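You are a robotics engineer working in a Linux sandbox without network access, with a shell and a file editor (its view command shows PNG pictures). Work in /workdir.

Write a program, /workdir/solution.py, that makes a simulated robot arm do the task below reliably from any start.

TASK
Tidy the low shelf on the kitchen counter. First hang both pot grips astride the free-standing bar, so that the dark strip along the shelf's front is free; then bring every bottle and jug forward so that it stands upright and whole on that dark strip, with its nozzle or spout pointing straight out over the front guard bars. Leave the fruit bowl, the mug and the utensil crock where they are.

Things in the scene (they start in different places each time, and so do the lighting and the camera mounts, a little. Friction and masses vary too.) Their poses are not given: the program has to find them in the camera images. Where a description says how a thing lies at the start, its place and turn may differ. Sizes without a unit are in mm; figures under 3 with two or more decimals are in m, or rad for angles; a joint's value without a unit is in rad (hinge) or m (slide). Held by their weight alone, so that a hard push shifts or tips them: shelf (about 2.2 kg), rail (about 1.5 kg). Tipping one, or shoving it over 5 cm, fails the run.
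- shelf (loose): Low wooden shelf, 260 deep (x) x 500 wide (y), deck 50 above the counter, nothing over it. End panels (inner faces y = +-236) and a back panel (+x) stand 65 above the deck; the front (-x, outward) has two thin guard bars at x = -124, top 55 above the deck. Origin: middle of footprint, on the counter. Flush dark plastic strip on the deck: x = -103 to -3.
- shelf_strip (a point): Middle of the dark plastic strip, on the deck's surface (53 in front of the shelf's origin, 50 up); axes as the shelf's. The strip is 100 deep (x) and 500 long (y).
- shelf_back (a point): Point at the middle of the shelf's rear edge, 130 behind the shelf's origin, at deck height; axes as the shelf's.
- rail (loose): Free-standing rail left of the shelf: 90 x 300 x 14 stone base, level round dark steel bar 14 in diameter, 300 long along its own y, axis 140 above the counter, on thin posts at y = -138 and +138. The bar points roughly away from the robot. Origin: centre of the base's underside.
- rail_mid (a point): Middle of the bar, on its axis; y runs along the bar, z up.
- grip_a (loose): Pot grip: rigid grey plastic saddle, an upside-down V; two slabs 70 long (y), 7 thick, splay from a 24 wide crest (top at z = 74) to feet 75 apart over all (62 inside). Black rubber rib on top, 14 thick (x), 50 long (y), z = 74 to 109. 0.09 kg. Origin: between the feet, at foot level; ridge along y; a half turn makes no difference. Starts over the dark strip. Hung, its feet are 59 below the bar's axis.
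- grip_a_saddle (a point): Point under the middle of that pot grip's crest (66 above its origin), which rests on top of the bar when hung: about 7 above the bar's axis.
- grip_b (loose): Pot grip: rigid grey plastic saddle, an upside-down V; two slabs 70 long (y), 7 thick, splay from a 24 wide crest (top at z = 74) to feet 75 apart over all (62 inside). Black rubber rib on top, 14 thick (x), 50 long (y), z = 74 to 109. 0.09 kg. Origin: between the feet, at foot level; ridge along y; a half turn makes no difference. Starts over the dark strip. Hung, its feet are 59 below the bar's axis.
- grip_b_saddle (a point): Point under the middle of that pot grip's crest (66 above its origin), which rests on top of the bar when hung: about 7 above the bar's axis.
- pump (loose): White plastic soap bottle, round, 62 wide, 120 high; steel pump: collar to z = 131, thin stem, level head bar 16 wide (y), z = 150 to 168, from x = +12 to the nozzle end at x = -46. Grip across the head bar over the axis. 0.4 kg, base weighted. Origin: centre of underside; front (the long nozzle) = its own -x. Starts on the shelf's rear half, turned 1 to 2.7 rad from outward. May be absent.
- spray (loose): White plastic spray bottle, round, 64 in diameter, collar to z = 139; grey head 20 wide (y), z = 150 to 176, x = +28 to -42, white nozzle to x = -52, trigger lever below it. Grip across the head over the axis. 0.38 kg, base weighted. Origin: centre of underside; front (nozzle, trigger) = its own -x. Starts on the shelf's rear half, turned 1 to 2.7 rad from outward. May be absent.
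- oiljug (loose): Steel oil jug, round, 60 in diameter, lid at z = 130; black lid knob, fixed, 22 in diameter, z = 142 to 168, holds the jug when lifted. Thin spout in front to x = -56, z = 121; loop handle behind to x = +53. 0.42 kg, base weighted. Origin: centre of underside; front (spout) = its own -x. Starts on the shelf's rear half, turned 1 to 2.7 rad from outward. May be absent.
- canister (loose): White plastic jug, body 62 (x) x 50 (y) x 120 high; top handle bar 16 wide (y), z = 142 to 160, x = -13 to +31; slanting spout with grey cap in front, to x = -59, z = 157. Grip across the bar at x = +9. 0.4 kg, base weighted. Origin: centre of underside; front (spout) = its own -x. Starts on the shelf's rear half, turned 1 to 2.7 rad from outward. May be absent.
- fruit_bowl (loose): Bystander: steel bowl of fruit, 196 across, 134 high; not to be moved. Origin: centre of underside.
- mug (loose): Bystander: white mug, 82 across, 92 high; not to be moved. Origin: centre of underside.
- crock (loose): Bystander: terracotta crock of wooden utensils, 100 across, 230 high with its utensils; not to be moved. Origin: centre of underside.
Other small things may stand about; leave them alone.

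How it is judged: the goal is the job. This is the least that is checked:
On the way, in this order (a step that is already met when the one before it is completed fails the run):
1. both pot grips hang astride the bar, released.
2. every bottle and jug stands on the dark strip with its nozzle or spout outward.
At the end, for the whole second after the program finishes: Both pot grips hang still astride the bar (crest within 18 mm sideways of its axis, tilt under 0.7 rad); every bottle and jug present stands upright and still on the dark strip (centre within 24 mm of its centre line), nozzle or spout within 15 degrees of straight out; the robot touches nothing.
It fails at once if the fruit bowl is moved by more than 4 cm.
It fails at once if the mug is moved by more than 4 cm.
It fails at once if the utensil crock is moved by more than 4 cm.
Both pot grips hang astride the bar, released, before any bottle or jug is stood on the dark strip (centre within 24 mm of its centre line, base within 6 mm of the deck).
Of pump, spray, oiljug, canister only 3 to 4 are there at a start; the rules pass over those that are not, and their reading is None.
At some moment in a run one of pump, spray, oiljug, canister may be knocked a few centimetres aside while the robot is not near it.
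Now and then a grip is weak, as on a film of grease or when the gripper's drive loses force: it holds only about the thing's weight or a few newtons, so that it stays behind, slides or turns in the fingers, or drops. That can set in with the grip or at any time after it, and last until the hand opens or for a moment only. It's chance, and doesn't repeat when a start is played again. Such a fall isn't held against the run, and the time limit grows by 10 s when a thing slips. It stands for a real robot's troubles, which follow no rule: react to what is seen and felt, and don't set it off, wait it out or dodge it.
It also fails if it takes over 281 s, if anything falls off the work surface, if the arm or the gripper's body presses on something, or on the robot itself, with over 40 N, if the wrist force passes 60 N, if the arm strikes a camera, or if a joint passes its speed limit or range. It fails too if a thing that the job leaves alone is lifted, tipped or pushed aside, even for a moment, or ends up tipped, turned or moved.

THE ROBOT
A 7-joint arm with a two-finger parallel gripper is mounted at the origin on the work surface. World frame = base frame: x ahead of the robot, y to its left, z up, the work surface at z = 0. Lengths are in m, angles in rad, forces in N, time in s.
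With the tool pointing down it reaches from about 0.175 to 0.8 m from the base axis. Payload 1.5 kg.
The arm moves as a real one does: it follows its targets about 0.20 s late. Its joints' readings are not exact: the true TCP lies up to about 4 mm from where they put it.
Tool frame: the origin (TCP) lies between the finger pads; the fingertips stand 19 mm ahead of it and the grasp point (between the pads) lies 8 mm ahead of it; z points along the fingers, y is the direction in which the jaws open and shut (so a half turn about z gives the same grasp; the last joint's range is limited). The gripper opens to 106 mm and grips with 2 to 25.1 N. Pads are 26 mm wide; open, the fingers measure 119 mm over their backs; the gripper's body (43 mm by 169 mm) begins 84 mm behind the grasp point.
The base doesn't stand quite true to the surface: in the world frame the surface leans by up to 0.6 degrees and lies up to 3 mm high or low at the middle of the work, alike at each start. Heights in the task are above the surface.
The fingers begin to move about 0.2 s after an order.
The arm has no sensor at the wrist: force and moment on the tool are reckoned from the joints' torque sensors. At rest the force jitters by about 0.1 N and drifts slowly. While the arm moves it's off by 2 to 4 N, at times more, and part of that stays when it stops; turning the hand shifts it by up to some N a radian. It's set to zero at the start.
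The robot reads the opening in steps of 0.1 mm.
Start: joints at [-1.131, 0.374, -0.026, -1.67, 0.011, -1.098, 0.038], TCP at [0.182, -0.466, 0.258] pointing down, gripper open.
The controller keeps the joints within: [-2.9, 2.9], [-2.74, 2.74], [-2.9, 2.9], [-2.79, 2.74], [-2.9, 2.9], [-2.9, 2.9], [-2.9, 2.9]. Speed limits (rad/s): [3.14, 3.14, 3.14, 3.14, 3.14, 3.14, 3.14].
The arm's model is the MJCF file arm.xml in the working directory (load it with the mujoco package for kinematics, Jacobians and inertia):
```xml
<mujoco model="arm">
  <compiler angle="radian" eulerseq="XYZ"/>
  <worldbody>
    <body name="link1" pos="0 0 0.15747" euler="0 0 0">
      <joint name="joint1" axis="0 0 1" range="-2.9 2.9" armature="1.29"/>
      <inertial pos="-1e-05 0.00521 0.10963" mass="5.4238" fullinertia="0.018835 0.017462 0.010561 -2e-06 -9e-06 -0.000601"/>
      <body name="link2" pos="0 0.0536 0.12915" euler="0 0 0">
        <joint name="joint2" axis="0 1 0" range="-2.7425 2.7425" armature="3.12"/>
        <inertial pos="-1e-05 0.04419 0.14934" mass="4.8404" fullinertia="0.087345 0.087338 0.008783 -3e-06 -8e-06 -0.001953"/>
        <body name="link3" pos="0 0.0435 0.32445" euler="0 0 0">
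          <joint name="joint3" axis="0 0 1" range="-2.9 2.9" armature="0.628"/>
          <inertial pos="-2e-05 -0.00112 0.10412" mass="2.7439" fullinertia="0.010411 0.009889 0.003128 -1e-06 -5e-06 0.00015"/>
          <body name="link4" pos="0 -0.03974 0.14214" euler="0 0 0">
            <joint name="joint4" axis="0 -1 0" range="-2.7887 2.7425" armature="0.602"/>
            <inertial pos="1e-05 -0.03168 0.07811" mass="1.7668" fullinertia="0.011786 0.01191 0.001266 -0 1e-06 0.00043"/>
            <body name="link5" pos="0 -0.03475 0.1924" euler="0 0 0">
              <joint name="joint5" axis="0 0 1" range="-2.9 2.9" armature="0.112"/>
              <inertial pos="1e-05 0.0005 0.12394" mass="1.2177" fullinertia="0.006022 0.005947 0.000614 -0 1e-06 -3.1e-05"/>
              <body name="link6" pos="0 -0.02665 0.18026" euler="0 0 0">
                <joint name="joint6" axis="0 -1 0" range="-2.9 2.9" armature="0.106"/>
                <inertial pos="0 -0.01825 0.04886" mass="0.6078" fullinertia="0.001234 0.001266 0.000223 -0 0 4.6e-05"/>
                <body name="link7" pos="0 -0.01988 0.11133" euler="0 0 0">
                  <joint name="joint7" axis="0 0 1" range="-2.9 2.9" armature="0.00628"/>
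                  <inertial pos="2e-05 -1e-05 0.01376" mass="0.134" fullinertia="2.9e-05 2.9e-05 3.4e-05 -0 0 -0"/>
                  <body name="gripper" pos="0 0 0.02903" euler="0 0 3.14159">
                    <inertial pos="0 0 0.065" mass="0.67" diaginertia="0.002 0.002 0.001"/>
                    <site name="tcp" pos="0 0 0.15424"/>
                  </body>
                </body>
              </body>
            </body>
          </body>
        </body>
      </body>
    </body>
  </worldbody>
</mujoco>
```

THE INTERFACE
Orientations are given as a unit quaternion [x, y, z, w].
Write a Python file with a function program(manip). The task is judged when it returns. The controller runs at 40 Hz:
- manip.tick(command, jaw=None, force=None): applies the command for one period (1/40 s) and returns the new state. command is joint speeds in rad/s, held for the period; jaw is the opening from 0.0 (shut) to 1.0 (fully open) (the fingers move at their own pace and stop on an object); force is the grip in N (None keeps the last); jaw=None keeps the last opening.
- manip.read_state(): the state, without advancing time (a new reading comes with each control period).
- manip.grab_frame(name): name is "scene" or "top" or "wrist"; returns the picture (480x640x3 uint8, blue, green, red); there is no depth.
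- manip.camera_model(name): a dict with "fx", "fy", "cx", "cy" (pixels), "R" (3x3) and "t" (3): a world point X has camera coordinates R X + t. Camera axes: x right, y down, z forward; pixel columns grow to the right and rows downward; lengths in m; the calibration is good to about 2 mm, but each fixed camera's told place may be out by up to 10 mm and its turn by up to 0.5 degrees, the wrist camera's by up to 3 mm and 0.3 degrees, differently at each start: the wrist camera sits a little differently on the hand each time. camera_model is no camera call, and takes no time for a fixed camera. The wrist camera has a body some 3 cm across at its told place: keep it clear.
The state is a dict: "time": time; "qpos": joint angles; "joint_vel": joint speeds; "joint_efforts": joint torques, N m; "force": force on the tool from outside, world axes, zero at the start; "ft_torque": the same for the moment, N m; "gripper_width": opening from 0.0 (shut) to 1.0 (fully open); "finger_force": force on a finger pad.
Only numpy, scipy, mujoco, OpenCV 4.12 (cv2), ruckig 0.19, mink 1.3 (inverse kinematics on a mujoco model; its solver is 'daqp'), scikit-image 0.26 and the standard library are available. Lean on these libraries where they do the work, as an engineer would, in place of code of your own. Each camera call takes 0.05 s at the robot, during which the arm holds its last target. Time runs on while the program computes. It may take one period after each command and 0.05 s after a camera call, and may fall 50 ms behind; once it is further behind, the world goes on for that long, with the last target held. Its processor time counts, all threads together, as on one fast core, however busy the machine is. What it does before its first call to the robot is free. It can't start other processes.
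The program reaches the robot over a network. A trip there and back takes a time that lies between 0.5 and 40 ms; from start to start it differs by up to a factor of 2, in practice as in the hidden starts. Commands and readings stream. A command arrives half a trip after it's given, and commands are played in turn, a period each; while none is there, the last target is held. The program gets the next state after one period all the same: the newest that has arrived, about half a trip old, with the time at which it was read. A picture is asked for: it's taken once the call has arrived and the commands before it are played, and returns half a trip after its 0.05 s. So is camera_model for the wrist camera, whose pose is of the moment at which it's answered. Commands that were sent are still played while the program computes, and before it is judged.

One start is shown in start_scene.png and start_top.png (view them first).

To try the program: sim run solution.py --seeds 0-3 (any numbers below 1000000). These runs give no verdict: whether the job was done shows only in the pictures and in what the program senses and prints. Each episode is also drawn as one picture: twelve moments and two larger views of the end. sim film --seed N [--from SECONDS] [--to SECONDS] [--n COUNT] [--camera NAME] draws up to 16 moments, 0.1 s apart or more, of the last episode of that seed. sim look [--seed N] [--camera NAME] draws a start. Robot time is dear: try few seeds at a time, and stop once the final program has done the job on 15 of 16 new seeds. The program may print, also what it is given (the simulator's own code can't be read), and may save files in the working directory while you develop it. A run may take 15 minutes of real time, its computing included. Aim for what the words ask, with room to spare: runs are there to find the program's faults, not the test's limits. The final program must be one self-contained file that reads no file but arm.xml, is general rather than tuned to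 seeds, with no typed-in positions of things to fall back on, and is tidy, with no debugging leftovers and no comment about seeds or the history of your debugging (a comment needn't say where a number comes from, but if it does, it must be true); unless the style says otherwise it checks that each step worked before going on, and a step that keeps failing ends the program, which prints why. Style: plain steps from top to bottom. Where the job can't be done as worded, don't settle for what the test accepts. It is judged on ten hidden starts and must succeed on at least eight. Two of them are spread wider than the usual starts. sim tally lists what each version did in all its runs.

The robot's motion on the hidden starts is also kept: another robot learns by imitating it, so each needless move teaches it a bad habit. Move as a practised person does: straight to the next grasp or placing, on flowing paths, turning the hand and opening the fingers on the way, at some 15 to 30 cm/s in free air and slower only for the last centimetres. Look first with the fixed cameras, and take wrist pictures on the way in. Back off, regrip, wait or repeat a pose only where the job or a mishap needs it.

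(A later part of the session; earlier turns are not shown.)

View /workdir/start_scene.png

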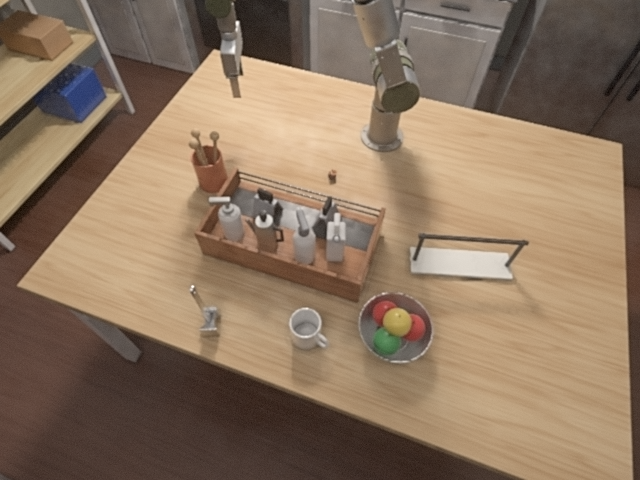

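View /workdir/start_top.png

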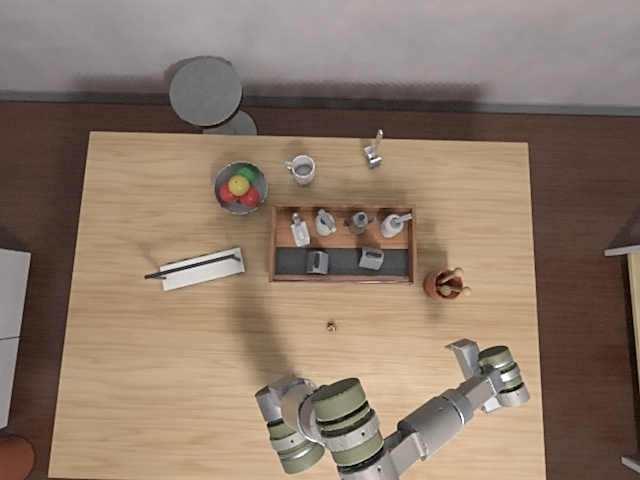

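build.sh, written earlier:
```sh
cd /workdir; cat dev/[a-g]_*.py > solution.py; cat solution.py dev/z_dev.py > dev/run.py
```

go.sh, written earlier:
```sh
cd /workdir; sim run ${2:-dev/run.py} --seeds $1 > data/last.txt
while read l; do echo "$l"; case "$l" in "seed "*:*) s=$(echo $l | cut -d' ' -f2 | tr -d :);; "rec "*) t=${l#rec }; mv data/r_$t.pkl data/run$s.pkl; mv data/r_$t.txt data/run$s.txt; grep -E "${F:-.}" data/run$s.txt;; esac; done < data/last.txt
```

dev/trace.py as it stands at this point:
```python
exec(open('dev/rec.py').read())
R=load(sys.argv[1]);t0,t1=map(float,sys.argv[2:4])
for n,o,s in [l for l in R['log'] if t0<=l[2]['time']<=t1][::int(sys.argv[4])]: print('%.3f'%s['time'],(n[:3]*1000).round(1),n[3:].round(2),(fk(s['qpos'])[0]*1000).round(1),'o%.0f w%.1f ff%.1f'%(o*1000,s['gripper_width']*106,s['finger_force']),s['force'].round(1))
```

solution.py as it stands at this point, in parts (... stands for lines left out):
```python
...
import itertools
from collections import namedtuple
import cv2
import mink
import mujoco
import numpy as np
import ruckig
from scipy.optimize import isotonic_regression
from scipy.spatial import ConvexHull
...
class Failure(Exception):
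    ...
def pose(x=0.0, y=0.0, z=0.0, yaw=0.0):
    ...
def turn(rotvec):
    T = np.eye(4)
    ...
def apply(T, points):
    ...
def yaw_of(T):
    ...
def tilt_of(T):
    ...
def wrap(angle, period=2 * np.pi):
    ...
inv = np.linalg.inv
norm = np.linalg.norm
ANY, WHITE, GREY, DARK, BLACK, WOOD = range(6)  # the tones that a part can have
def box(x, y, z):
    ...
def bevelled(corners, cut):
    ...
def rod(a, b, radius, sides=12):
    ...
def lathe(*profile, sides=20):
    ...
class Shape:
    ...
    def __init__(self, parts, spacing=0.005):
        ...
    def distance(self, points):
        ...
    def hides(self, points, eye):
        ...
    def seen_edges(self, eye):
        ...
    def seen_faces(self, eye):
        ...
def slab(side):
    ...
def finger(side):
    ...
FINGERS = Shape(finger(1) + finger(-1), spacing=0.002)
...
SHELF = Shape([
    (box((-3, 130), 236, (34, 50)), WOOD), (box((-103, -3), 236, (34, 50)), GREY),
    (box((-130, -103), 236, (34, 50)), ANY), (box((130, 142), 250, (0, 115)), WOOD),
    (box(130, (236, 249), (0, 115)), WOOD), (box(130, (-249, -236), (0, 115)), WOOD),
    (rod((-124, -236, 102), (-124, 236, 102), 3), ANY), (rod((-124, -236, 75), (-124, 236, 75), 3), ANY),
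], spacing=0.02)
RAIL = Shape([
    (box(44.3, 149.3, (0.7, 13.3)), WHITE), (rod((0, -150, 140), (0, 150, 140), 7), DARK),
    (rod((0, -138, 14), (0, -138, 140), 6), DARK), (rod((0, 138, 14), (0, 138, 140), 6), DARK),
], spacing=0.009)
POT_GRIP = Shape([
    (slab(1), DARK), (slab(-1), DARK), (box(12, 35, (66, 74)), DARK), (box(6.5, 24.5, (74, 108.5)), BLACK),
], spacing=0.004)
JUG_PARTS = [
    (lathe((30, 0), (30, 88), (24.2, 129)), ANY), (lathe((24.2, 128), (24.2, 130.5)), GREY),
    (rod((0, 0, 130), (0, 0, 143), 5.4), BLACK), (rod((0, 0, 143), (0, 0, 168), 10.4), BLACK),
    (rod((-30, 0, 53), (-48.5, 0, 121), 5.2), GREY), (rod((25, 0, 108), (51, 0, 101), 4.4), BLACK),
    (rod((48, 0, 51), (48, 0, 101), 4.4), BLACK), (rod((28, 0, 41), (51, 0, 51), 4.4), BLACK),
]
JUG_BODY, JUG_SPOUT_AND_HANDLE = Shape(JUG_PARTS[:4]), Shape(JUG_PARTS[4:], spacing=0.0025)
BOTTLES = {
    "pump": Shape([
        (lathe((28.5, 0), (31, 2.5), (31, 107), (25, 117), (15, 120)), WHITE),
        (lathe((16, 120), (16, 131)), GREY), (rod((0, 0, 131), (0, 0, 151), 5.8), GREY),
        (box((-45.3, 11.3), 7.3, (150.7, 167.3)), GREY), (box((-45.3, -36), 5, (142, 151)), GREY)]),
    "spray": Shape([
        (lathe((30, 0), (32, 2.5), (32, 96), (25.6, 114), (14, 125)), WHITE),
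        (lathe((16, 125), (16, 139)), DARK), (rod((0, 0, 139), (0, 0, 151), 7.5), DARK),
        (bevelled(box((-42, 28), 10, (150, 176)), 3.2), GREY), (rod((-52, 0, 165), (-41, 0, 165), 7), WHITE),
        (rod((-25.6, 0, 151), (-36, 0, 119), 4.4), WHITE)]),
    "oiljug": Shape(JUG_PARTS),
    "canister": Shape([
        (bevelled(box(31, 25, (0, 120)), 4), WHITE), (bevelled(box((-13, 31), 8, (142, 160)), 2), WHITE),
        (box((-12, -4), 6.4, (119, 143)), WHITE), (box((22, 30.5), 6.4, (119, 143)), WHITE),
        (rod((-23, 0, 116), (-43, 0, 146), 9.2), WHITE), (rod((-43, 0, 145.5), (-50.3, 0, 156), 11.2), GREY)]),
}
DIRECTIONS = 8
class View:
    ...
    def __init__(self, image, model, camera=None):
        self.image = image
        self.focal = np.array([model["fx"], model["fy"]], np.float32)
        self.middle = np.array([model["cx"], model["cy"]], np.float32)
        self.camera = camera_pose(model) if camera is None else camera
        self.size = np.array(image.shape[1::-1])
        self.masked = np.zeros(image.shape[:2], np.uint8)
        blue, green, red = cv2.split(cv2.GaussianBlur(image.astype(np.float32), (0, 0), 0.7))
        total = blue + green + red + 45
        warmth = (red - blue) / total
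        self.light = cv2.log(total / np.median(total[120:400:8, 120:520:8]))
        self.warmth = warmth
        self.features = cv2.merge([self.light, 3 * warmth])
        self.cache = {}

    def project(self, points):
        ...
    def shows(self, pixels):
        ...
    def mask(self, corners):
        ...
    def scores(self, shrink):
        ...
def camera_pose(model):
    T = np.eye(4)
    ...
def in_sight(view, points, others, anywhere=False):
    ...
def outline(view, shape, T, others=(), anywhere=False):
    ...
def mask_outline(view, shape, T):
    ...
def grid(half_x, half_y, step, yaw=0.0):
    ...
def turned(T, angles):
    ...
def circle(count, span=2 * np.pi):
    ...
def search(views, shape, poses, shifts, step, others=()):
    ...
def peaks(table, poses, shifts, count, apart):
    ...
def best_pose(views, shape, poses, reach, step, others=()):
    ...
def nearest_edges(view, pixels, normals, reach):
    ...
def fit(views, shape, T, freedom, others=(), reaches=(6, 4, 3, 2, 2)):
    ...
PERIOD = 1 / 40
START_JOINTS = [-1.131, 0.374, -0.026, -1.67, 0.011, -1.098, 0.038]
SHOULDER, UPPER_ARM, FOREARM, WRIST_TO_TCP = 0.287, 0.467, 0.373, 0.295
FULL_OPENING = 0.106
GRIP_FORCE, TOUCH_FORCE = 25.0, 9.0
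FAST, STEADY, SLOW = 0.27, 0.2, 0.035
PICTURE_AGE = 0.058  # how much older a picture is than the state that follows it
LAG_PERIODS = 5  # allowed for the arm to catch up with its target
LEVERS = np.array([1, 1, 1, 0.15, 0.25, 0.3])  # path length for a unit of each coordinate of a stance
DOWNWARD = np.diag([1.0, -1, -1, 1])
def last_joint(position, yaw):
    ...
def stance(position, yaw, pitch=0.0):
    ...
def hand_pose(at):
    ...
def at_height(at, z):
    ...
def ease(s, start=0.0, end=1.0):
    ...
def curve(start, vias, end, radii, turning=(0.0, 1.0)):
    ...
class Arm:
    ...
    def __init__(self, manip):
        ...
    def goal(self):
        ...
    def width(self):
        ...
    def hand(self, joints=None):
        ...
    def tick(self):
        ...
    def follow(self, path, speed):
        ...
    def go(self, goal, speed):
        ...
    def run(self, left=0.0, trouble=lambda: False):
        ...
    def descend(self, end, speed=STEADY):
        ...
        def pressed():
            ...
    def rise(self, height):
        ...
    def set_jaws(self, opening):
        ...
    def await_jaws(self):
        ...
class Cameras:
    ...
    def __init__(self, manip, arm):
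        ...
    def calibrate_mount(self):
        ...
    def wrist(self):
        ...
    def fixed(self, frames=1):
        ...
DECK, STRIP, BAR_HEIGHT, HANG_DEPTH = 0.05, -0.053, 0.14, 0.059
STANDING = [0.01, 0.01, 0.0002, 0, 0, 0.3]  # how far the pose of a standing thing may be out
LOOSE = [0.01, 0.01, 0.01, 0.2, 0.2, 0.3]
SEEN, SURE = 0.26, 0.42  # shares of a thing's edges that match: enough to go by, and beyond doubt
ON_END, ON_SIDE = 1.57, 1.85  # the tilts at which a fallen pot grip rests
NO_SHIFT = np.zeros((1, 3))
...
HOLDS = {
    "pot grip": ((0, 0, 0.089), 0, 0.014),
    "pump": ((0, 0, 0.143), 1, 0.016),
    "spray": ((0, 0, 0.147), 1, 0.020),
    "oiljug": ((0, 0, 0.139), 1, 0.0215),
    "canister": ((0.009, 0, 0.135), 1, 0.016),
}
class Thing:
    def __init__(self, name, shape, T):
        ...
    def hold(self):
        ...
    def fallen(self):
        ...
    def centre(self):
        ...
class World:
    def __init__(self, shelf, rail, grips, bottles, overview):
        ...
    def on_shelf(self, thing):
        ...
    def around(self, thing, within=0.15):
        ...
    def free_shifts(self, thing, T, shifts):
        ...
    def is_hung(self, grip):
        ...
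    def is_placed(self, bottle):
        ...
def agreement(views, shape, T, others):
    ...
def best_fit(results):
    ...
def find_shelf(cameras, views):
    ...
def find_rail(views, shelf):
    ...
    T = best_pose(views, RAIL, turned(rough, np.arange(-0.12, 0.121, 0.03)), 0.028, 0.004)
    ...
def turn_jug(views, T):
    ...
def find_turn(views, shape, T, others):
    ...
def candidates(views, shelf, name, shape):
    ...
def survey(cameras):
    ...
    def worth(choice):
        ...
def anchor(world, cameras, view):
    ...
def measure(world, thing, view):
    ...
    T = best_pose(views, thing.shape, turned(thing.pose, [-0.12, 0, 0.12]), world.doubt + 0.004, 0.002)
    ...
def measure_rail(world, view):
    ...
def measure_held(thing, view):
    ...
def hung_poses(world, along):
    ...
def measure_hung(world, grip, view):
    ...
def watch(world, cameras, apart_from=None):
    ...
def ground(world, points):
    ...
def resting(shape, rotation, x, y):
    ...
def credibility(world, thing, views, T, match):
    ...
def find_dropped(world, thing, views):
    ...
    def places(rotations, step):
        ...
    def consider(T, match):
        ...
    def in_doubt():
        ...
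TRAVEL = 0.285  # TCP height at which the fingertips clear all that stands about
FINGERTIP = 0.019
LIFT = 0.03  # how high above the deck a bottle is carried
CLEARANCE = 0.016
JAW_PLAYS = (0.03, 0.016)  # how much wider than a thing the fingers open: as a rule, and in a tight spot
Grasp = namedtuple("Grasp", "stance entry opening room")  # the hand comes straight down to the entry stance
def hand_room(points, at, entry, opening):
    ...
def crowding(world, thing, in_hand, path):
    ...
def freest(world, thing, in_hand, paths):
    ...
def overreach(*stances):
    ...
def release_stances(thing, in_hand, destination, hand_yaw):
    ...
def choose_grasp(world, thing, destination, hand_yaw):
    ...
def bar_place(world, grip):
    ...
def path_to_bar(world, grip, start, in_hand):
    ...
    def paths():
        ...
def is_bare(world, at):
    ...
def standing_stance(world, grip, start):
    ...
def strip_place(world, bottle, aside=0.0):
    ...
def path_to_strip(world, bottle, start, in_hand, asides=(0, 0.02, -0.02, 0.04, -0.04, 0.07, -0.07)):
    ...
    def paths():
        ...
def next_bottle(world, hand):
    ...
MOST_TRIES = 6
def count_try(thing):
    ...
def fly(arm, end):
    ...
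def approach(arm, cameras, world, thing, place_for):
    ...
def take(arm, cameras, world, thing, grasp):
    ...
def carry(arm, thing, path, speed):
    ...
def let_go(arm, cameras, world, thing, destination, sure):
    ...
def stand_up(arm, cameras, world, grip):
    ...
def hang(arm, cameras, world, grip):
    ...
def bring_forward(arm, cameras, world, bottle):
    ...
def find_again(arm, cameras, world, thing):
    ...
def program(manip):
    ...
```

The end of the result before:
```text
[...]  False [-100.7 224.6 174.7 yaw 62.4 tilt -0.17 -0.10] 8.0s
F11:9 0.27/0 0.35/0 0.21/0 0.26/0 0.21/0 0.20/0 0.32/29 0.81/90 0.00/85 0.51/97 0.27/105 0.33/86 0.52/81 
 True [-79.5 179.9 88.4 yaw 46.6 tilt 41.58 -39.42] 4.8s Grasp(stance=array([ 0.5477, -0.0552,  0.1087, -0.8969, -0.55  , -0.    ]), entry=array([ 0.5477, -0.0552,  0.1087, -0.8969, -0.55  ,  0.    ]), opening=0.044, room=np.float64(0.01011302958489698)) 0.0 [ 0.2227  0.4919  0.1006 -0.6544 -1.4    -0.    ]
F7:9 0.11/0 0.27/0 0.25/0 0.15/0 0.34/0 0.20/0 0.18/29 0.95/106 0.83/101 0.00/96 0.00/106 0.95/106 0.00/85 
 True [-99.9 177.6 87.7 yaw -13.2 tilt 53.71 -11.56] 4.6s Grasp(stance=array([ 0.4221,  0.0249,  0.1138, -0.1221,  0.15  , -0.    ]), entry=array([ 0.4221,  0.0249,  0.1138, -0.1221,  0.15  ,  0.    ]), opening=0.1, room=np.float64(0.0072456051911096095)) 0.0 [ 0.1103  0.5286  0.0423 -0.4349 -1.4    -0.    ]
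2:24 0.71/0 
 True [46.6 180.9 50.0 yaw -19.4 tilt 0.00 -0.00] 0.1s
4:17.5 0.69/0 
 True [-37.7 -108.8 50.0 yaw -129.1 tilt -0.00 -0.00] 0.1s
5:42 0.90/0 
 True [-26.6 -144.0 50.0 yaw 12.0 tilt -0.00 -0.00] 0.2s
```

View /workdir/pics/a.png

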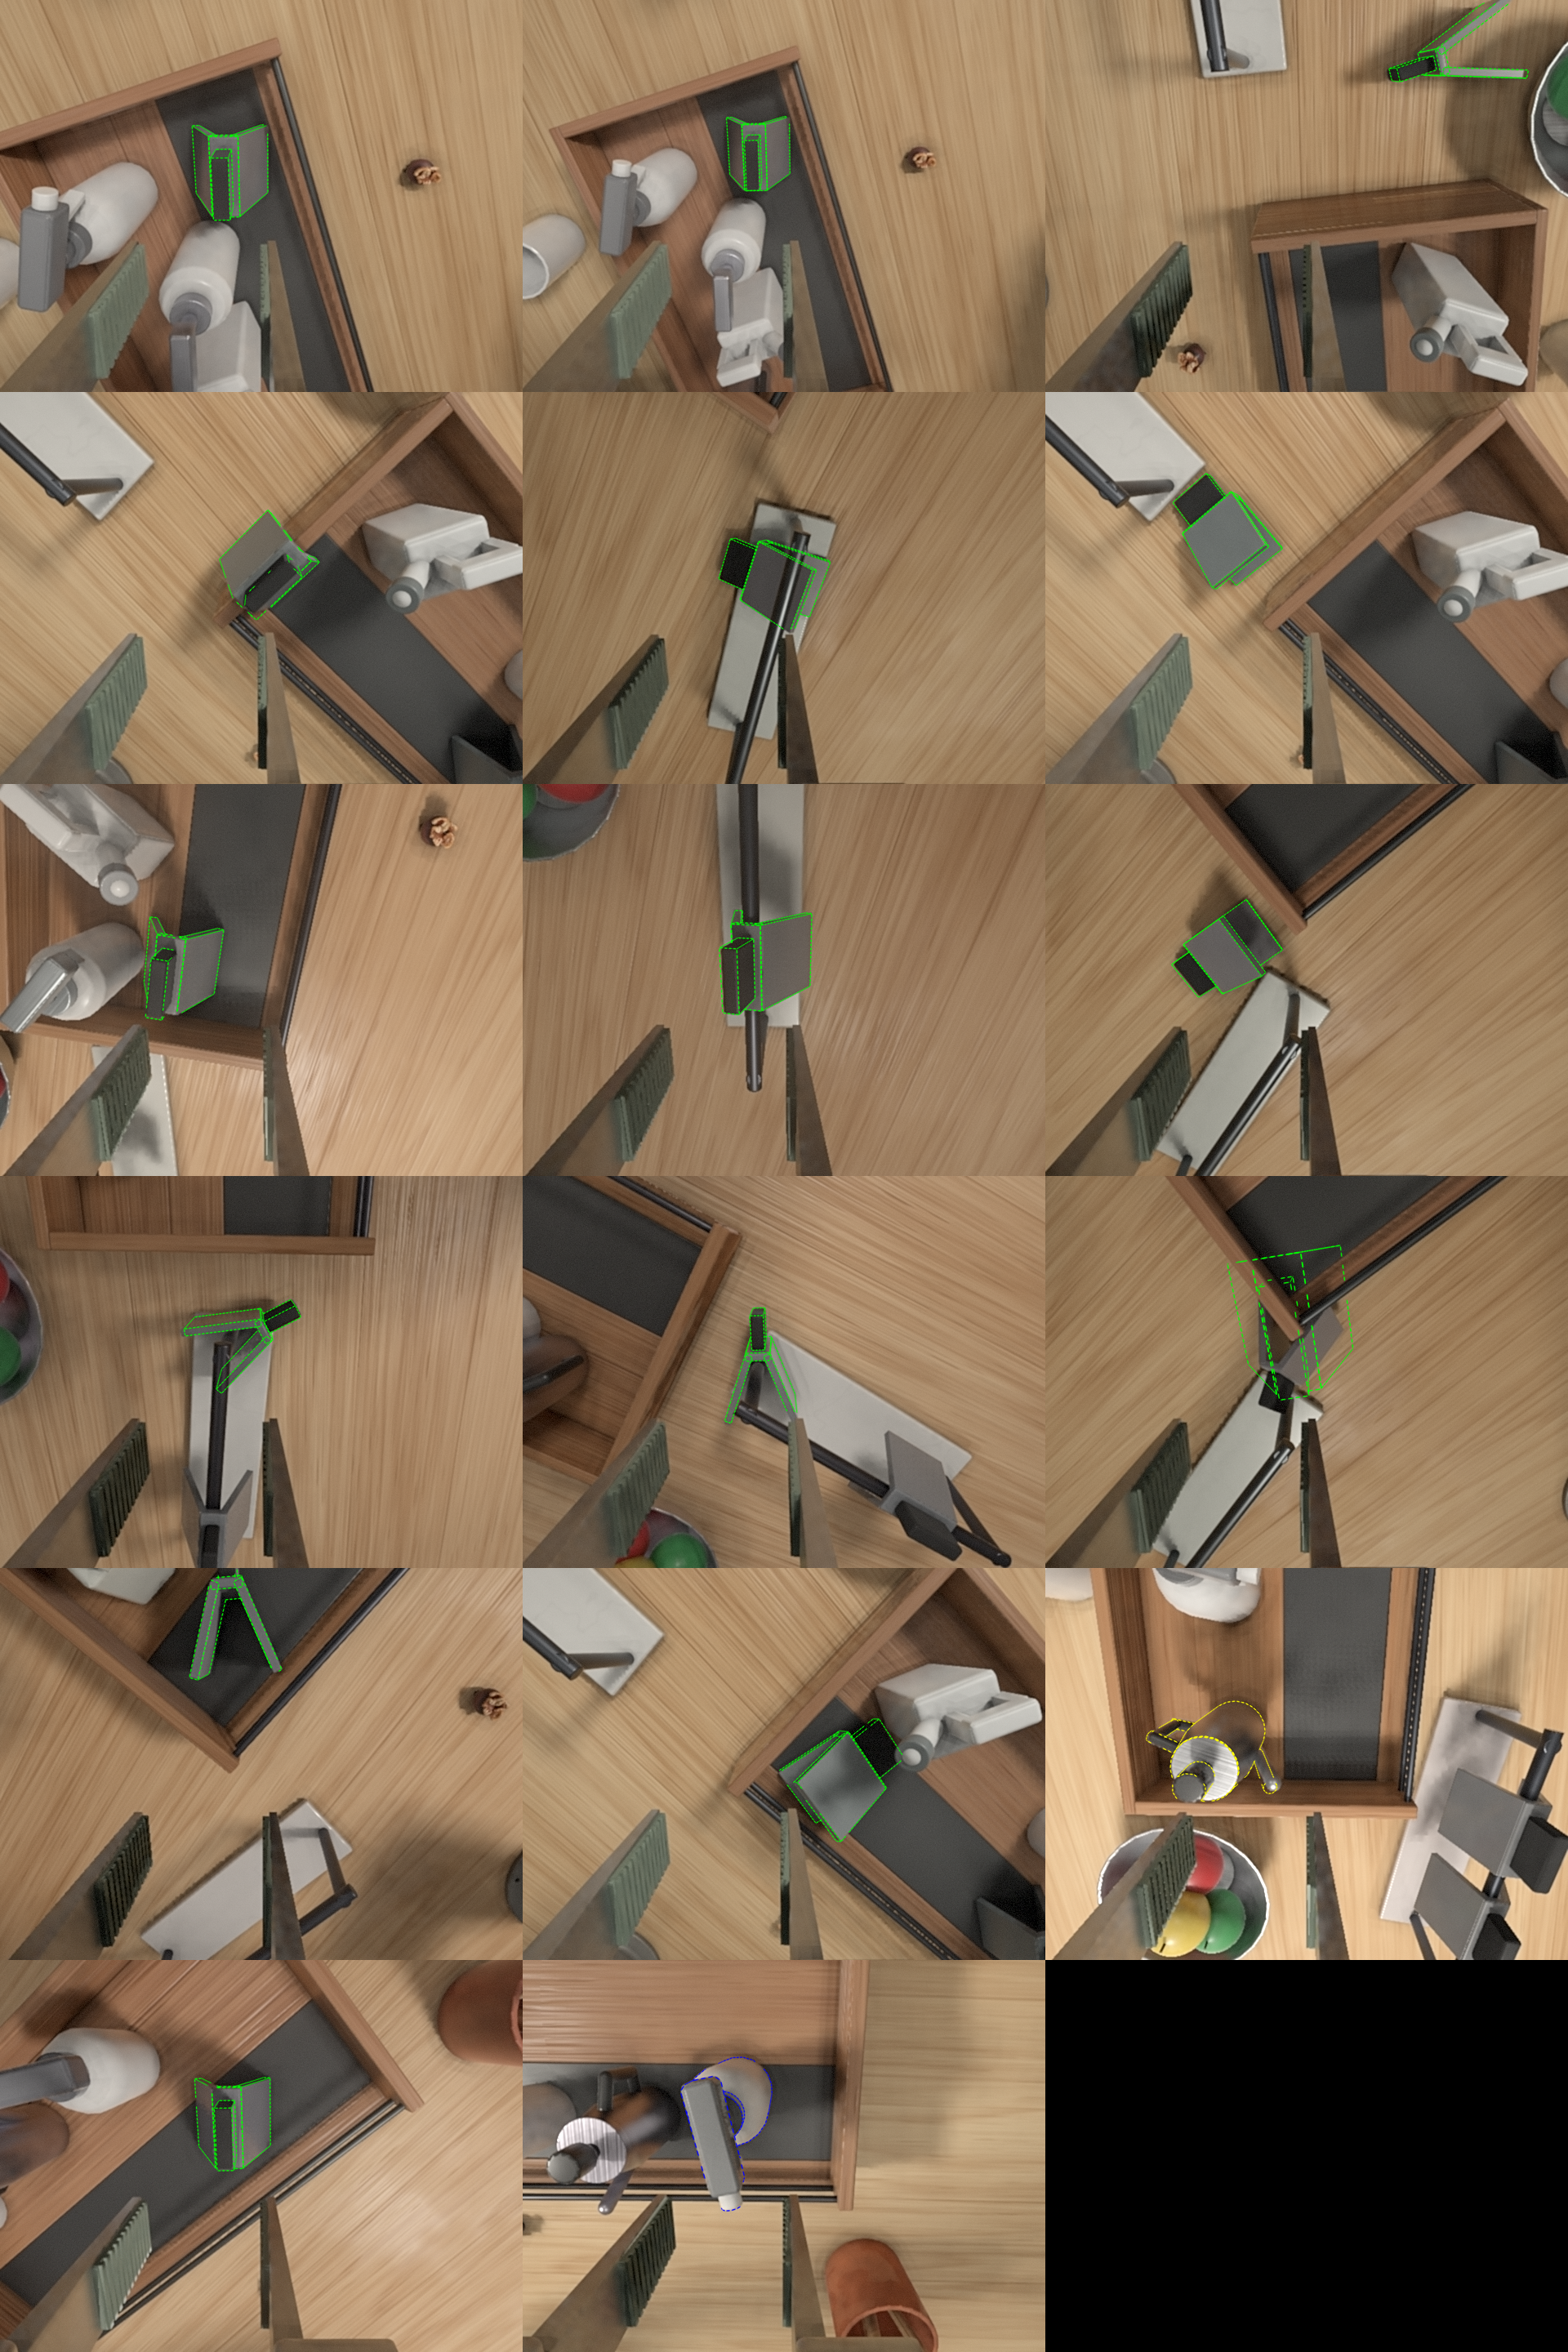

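```bash
cd /workdir && cat dev/z_dev.py; cat > dev/t12.py <<'E'
exec(open('dev/rec.py').read())
from multiprocessing import Pool
def one(s):
    R=load(s)
    class C:
        poses={n:camera_pose(R['models'][n]) for n in('top','scene')}
        def fixed(self,frames):
            V=[mkview(R,v) for v in R['views'] if v['n']!='wrist'][:2]
            for v,n in zip(V,self.poses):v.camera=self.poses[n]
            return V
    R['views']=R['views'][:3]
    t=time.process_time();w=survey(C())
    old=[l for l in open(f'data/run{s}.txt') if 'survey' in l][0]
    return f'{s} {time.process_time()-t:.1f}s '+' '.join('%s[%.0f %.0f y%.0f]'%(t.name,*w.on_shelf(t)[:2,3]*1000,np.degrees(yaw_of(w.on_shelf(t)))) for t in w.things[1:])+'\n      '+old[45:].replace(' 50.0','').replace(' t0.0','').strip()
for r in Pool(4).map(one,sys.argv[1:]):print(r)
E
python dev/t12.py 20 21 22 23 24 25 26 27 2 4 5 8
```

```text


# ======== dev instrumentation
import pickle, os, time, sys
_program=program; REC=dict(views=[],log=[],out=[]); CTX={}
def desc(T): return '[%.1f %.1f %.1f y%.1f t%.1f]'%(*T[:3,3]*1000,np.degrees(yaw_of(T)),np.degrees(tilt_of(T)))
def say(*a):
    s='%.2f '%CTX['m'].read_state()['time']+' '.join(map(str,a));REC['out'].append(s)
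_print=print
def print(*a): say('**',*a);_print(*a)
MS=[]
def hook(name,after,cls=None):
    f=getattr(cls,name) if cls else globals()[name]
    def g(*a,**k):
        t=time.process_time();n=len(MS);r=f(*a,**k);after(r,'%dms %s'%((time.process_time()-t)*1000,MS[n:][-6:]),*a);return r
    setattr(cls,name,g) if cls else globals().__setitem__(name,g)
def snap(): return [(t.name,t.pose.copy()) for t in CTX['w'].things] if 'w' in CTX else []
def keep(v,n): REC['views'].append(dict(t=CTX['m'].read_state()['time'],n=n,im=v.image.astype(np.uint8),cam=v.camera,mask=v.masked,hand=getattr(v,'hand',None),things=snap()))
_vi=View.__init__
def _vinit(s,image,*a): _vi(s,image,*a);s.image=image
View.__init__=_vinit
hook('fit',lambda r,i,*a:MS.append(round(float(r[1]),2)))
hook('wrist',lambda r,i,c:(keep(r,'wrist'),REC.__setitem__('models',c.models)),Cameras)
hook('fixed',lambda r,i,*a:(keep(r[0],'top'),keep(r[1],'scene')),Cameras)
def _s(w,i,*a): CTX['w']=w;say('survey',i[:7],desc(w.shelf.pose),*[t.name+desc(w.on_shelf(t)) for t in w.things[1:]])
hook('survey',_s)
hook('candidates',lambda r,i,v,s,n,*a:say('  cand',n,[round(float(x[1]),2) for x in r]))
_m=measure
def measure(w,t,v):
    b=t.pose.copy();t0=time.process_time();n=len(MS);r=_m(w,t,v);say('measure',t.name,r,desc(inv(b)@t.pose),'%dms'%((time.process_time()-t0)*1000),MS[n:]);return r
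_w=watch
def watch(w,c,**k):
    b=[t.pose for t in w.bottles];n=len(MS);_w(w,c,**k)
    if len(MS)>n: say('  WATCH',[t.name+desc(inv(x)@t.pose)+desc(w.on_shelf(t)) for x,t in zip(b,w.bottles) if x is not t.pose],MS[n:])
hook('anchor',lambda r,i,w,*a:say('  anchor',desc(w.shelf.pose),i))
_h=measure_held
def measure_held(t,v):
    h=t.in_hand;r=_h(t,v);say('  held',r,desc(inv(h)@t.in_hand),MS[-2:]);return r
hook('freest',lambda r,i,w,t,*a:r[1]>0 and say('  PATH',t.name,'%.2f'%r[1],i))
hook('take',lambda r,i,a,c,w,t,g:say('  take' if r is not None else '  MISS','w%.1f ff%.0f room %.0f open %.0f'%(a.width*1000,a.state['finger_force'],g.room*1000,g.opening*1000),g.stance[3:].round(2),'q7 %.2f'%a.state['qpos'][6]))
hook('descend',lambda r,i,a,e,*_:r or say('  TOUCH',a.state['force'].round(1),'%.1f'%(1000*(a.now[2]-e[2]))),Arm)
hook('measure_rail',lambda r,i,w,v:say('  rail',desc(w.on_shelf(w.rail)),i))
hook('measure_hung',lambda r,i,w,t,v:say('  hung',r,desc(inv(w.rail.pose)@t.pose),i))
hook('find_dropped',lambda r,i,w,t,v:say('FOUND',r,desc(w.on_shelf(t)),i[:7],'%.2f %.2f'%(fit(v,t.shape,t.pose,[0]*6,w.around(t,.4),(2,))[1],agreement(v,t.shape,t.pose,w.around(t,.4)))))
hook('tick',lambda r,i,a:REC['log'].append((a.now.copy(),a.opening,a.state)),Arm)
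#INJECT
def program(manip):
    CTX['m']=manip
    try:_program(manip)
    finally:
        REC['end']=snap();'w' in CTX and say('END',*[t.name+desc(CTX['w'].on_shelf(t)) for t in CTX['w'].bottles]);tag='%06x'%int.from_bytes(os.urandom(3),'big')
        pickle.dump(REC,open(f'data/r_{tag}.pkl','wb'));open(f'data/r_{tag}.txt','w').write('\n'.join(REC['out'])+'\n');_print('rec',tag)
20 3.9s rail[-70 450 y18] pot grip[-50 -158 y164] pot grip[-52 130 y-22] pump[-4 -72 y-109] spray[60 -157 y60] oiljug[64 164 y-134] canister[10 29 y6]
      0] rail[-70.3 449.8 -0.3 y18.0] pot grip[-50.0 -157.9 y164.2] pot grip[-51.8 129.9 y-21.6] pump[-3.6 -72.4 y-108.8] spray[59.6 -157.4 y60.2] oiljug[64.3 164.0 y-133.8] canister[9.6 28.6 y6.2]
21 3.4s rail[-228 368 y-8] pot grip[-38 102 y-40] pot grip[-53 -52 y33] pump[44 171 y141] spray[23 18 y-178] oiljug[77 -75 y-118] canister[-5 -158 y-166]
      .0] rail[-227.6 367.4 0.8 y-7.6] pot grip[-38.0 102.2 y-40.3] pot grip[-53.5 -51.9 y-147.1] pump[43.5 171.1 y140.8] spray[22.8 18.5 y-178.3] oiljug[76.8 -75.0 y-117.9] canister[-4.5 -157.8 y-165.7]
22 3.2s rail[-46 455 y10] pot grip[-34 51 y-171] pot grip[-39 -90 y93] pump[70 45 y-121] spray[60 -55 y73] oiljug[39 161 y71] canister[47 -163 y-44]
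      .0] rail[-46.3 455.1 0.6 y10.4] pot grip[-34.1 50.7 y8.5] pot grip[-38.7 -90.4 y92.4] pump[70.4 44.8 y-120.6] spray[59.8 -54.6 y73.1] oiljug[39.5 160.7 y71.2] canister[47.1 -162.6 y-44.5]
23 3.3s rail[-31 433 y-4] pot grip[-59 52 y86] pot grip[-40 -184 y-3] pump[73 -169 y94] spray[53 36 y-84] oiljug[13 -49 y111] canister[44 167 y22]
      0.0] rail[-31.1 433.0 2.5 y-4.2] pot grip[-59.1 52.5 y-93.9] pot grip[-40.3 -184.3 y-2.9] pump[73.4 -168.7 y93.5] spray[52.8 36.2 y-83.8] oiljug[12.5 -49.2 y110.8] canister[44.5 166.8 y22.4]
24 3.1s rail[-8 461 y-15] pot grip[-44 85 y-37] pot grip[-59 -56 y77] pump[49 -35 y-44] oiljug[66 159 y89] canister[46 -179 y-143]
      0] rail[-8.0 460.7 -1.7 y-15.3] pot grip[-44.2 85.2 y-37.1] pot grip[-58.9 -56.2 y-103.2] pump[49.3 -35.2 y-43.8] oiljug[65.5 158.8 y89.2] canister[46.0 -178.7 y-142.9]
25 4.2s rail[-239 306 y13] pot grip[-53 -129 y-12] pot grip[35 41 y-60] pump[67 -58 y-126] oiljug[19 163 y-166] canister[67 -171 y-99]
      .0] rail[-239.1 305.9 -0.1 y12.9] pot grip[-52.6 -128.6 y-12.3] pot grip[34.9 41.0 y-59.7] pump[67.0 -57.5 y-126.6] oiljug[18.9 162.8 y-166.3] canister[67.5 -171.2 y-99.2]
26 3.5s rail[-106 501 y-15] pot grip[-37 59 y-12] pot grip[-42 -157 y154] pump[8 149 y155] spray[71 42 y-96] canister[67 -82 y50]
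      0] rail[-105.9 501.1 -1.0 y-15.4] pot grip[-37.3 59.3 y-11.5] pot grip[-41.9 -156.8 y-25.7] pump[8.3 148.8 y154.6] spray[71.3 42.4 y-95.9] canister[67.4 -81.8 y49.6]
27 3.5s rail[-200 369 y-8] pot grip[-41 65 y-25] pot grip[-27 -148 y-19] pump[57 164 y-130] spray[69 -165 y-118] oiljug[59 44 y107] canister[69 -78 y-7]
      .0] rail[-200.1 369.1 0.9 y-8.4] pot grip[-40.9 65.4 y-24.9] pot grip[-27.0 -147.9 y-19.2] pump[57.1 164.5 y-129.6] spray[69.3 -164.6 y-118.2] oiljug[59.0 44.1 y107.2] canister[69.3 -77.8 y-6.9]
2 3.9s rail[-197 306 y-10] pot grip[-40 -40 y-25] pot grip[-34 111 y155] pump[62 -47 y-131] spray[49 46 y-14] oiljug[51 184 y-18] canister[32 -138 y103]
      .0] rail[-197.1 306.0 -0.9 y-9.9] pot grip[-40.1 -39.7 y-24.6] pot grip[-34.3 110.7 y-25.2] pump[62.1 -46.6 y-130.9] spray[49.0 46.0 y-14.1] oiljug[51.1 183.8 y-18.0] canister[32.9 -138.2 y101.3]
4 3.9s rail[14 457 y-5] pot grip[-23 112 y-165] pot grip[-37 -106 y-130] pump[62 181 y-172] spray[65 -59 y-115] oiljug[75 61 y117]
      0.0] rail[13.7 457.4 0.3 y-5.2] pot grip[-23.1 111.8 y-164.7] pot grip[-36.6 -106.1 y-130.4] pump[61.7 181.0 y-172.4] spray[64.4 -58.5 y-117.4] oiljug[75.3 60.8 y117.2]
5 4.0s rail[-46 683 y6] pot grip[-36 -109 y38] pot grip[0 160 y171] pump[-19 57 y-17] spray[60 -163 y-46] oiljug[72 -50 y133]
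      .0] rail[-46.3 683.2 1.7 y6.2] pot grip[-36.0 -109.4 y38.4] pot grip[0.2 160.3 y-9.0] pump[-18.8 57.2 y-15.6] spray[60.2 -162.4 y-47.1] oiljug[71.8 -50.2 y133.3]
8 4.1s rail[-18 411 y-9] pot grip[-58 -78 y173] pot grip[-49 98 y-43] pump[55 164 y118] spray[68 -169 y-112] oiljug[59 -81 y-154] canister[53 73 y-169]
      .0] rail[-18.4 410.8 -2.3 y-9.1] pot grip[-58.4 -77.8 y-6.6] pot grip[-49.5 98.4 y-43.0] pump[55.4 164.0 y118.4] spray[67.8 -168.8 y-110.5] oiljug[58.9 -80.7 y-154.3] canister[53.2 73.8 y-169.6]
```

```bash
cd /workdir && python - <<'E'
import re,collections,ast
s=open('solution.py').read()
t=ast.parse(s)
c=collections.Counter(re.findall(r'[A-Za-z_]\w*',s))
names=set()
for n in ast.walk(t):
    if isinstance(n,(ast.FunctionDef,ast.ClassDef)):names.add(n.name)
    if isinstance(n,ast.Name) and isinstance(n.ctx,ast.Store):names.add(n.id)
    if isinstance(n,ast.Attribute) and isinstance(n.ctx,ast.Store):
        if len(re.findall(r'\.'+n.attr+r'\b',s))<2:print('attr',n.attr)
    if isinstance(n,ast.FunctionDef):
        used={m.id for m in ast.walk(n) if isinstance(m,ast.Name) and isinstance(m.ctx,ast.Load)}
        for a in [a.arg for a in n.args.args]+[m.id for m in ast.walk(n) if isinstance(m,ast.Name) and isinstance(m.ctx,ast.Store)]:
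            if a not in used and a!='_':print('unused',n.name,a)
print([n for n in names if c[n]<2])
print([(i+1,len(l)) for i,l in enumerate(s.splitlines()) if len(l)>120])
E
F='survey|FOUND|MISS|TOUCH|PATH|WATCH|False|END' sh dev/go.sh 20 | cut -c1-420
```

```text
unused search row
unused search row
attr image
attr current_position
attr target_position
attr max_velocity
attr max_acceleration
attr max_jerk
[]
[(994, 123)]
seed 20: ran (47.95 s, 4.72 s of it while the program computed)
peaks (forces smoothed over 0.04 s; joint_speed as a share of its limit): {'wrist_N': 6.0, 'joint_speed': 0.49}
printed:
Done: both pot grips hang on the bar, and the bottles and jugs face out on the strip.
rec c97440
3.05 survey 3839ms  [504.6 -42.9 0.0 y0.2 t0.0] rail[-70.3 449.8 -0.3 y18.0 t0.0] pot grip[-50.0 -157.9 50.0 y164.2 t0.0] pot grip[-51.8 129.9 50.0 y-21.6 t0.0] pump[-3.6 -72.4 50.0 y-108.8 t0.0] spray[59.6 -157.4 50.0 y60.2 t0.0] oiljug[64.3 164.0 50.0 y-133.8 t0.0] canister[9.6 28.6 50.0 y6.2 t0.0]
46.58 END pump[-51.6 -67.2 50.0 y-1.2 t0.0] spray[-52.3 -172.1 49.9 y-1.4 t0.0] oiljug[-50.9 163.6 50.0 y-0.6 t0.0] canister[-51.7 37.6 49.9 y-0.1 t0.0]
seed 20 drawn, picture: /workdir/pics/film_46_20.png
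1 run
```

View /workdir/pics/film_46_20.png

```bash
cd /workdir && cat dev/inject.py; sed -n 994p solution.py
```

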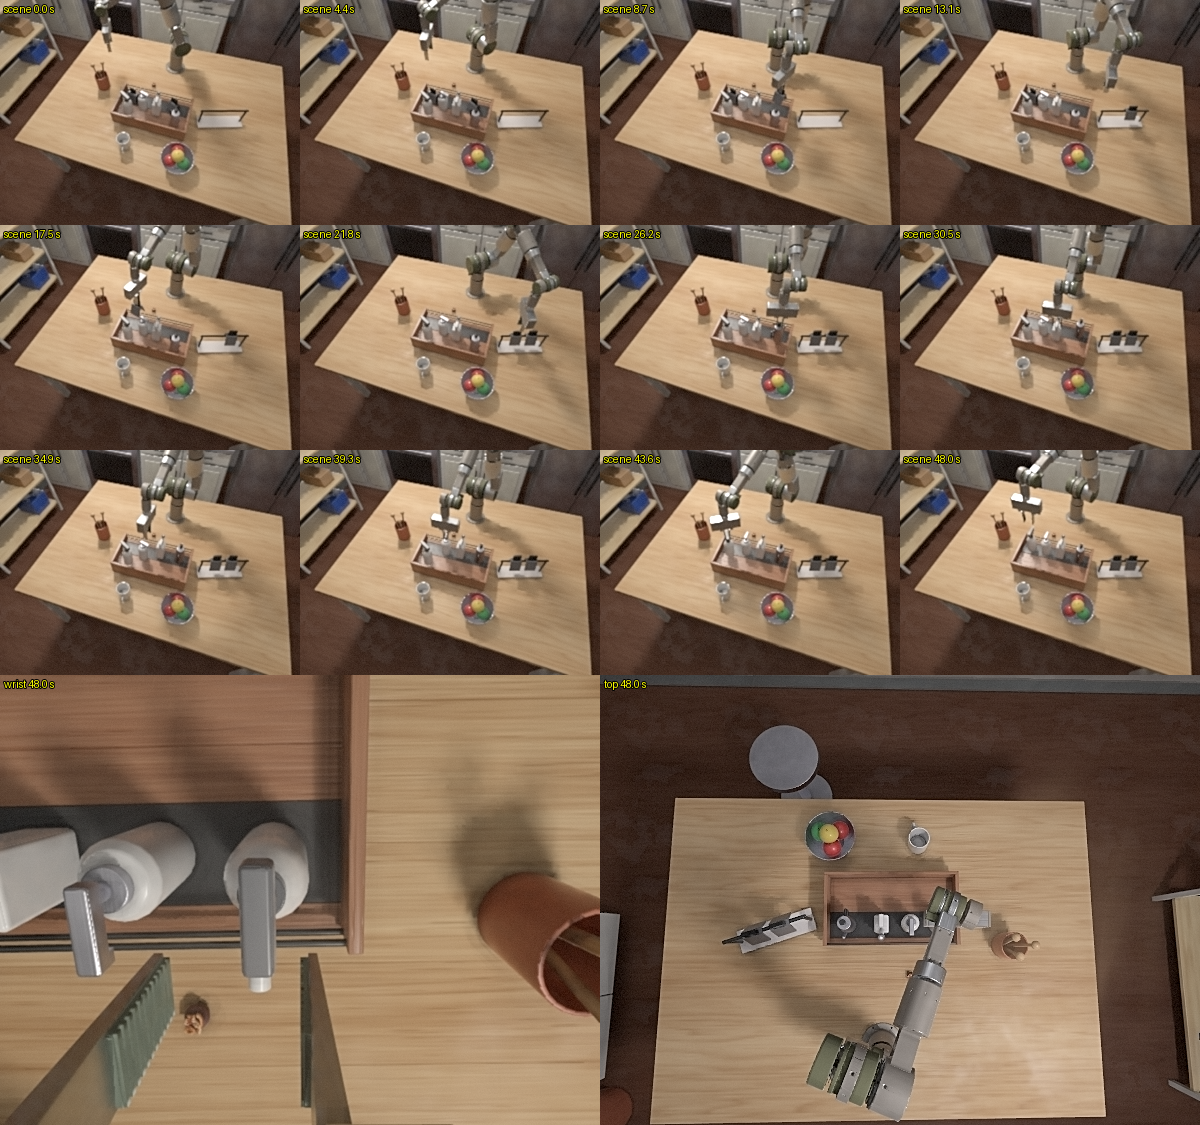

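```text
_carry=carry;RNG=np.random.default_rng(int.from_bytes(os.urandom(4),'big'))
def carry(arm,thing,path,speed):
    g=thing.shape is POT_GRIP
    if thing.tries==1 and g==GRIPS:
        arm.follow(path,speed);T=len(arm.steps)*PERIOD
        if g:
            y=RNG.uniform(.13,.26);arm.run(.3,lambda:False) if 0 else None
            while len(arm.steps)>8 and (inv(CTX['w'].shelf.pose)@arm.hand())[1,3]<y or len(arm.steps)*PERIOD>T-.7: arm.tick()
        else: arm.run(RNG.uniform(.2,max(.2,T-.3)))
        say('INJECT',thing.name,desc(inv(CTX['w'].shelf.pose)@arm.hand()@thing.in_hand))
        w=arm.width;arm.opening=w+.01;arm.steps=np.r_[arm.steps,np.zeros((20,6))];arm.run(0,lambda:arm.width>w+.004)
        thing.pose=arm.hand()@thing.in_hand;arm.opening=0;return False
    return _carry(arm,thing,path,speed)
GRIPS=True
if GRIPS: next_bottle=lambda *a:None
        dip = np.arccos(min(1.0, (FOREARM ** 2 + span ** 2 - UPPER_ARM ** 2) / (2 * FOREARM * span))) - np.arcsin(z / span)
```

```bash
cd /workdir && python - <<'E'
exec(open('dev/ed.py').read())
ed('c_vision','        self.image = image\n','')
ed('f_plan',''' / (2 * FOREARM * span))) - np.arcsin(z / span)
''',''' / (2 * FOREARM * span)))
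        dip -= np.arcsin(z / span)  # of the forearm, below level
''')
E
sed -i 's/^GRIPS=True/GRIPS=False/' dev/inject.py; sh dev/build.sh; F='INJECT|FOUND|MISS|TOUCH|PATH|WATCH|False|END' sh dev/go.sh 21,25 dev/drop.py | cut -c1-320
```

```text
seed 21: stopped at 80.13 s: the program stopped with an error, or used up its computing time (80.13 s, 7.14 s of it while the program computed)
peaks (forces smoothed over 0.04 s; joint_speed as a share of its limit): {'wrist_N': 8.05, 'joint_speed': 0.59}
printed:
Traceback (most recent call last):
File "/workdir/dev/drop.py", line 1381, in program
pickle.dump(REC,open(f'data/r_{tag}.pkl','wb'));open(f'data/r_{tag}.txt','w').write('n'.join(REC['out'])+'n');_print('rec',tag)
~~~~~~~~~~~^^^^^^^^^^^^^^^^^^^^^^^^^^^^^^^^^^^^
OSError: [Errno 27] File too large
The pump is not where it should be; looking for it.
The pump is not where it should be; looking for it.
The spray is not where it should be; looking for it.
The oiljug is not where it should be; looking for it.
The canister is not where it should be; looking for it.
Done: both pot grips hang on the bar, and the bottles and jugs face out on the strip.
seed 25: stopped at 57.10 s: the program stopped with an error, or used up its computing time (57.1 s, 5.64 s of it while the program computed)
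peaks (forces smoothed over 0.04 s; joint_speed as a share of its limit): {'wrist_N': 9.85, 'joint_speed': 0.51}
printed:
Traceback (most recent call last):
File "/workdir/dev/drop.py", line 1381, in program
pickle.dump(REC,open(f'data/r_{tag}.pkl','wb'));open(f'data/r_{tag}.txt','w').write('n'.join(REC['out'])+'n');_print('rec',tag)
~~~~~~~~~~~^^^^^^^^^^^^^^^^^^^^^^^^^^^^^^^^^^^^
OSError: [Errno 27] File too large
The oiljug is not where it should be; looking for it.
The pump is not where it should be; looking for it.
The canister is not where it should be; looking for it.
Done: both pot grips hang on the bar, and the bottles and jugs face out on the strip.
seed 21 drawn, picture: /workdir/pics/film_48_21.png
seed 25 drawn, picture: /workdir/pics/film_48_25.png
2 run
```

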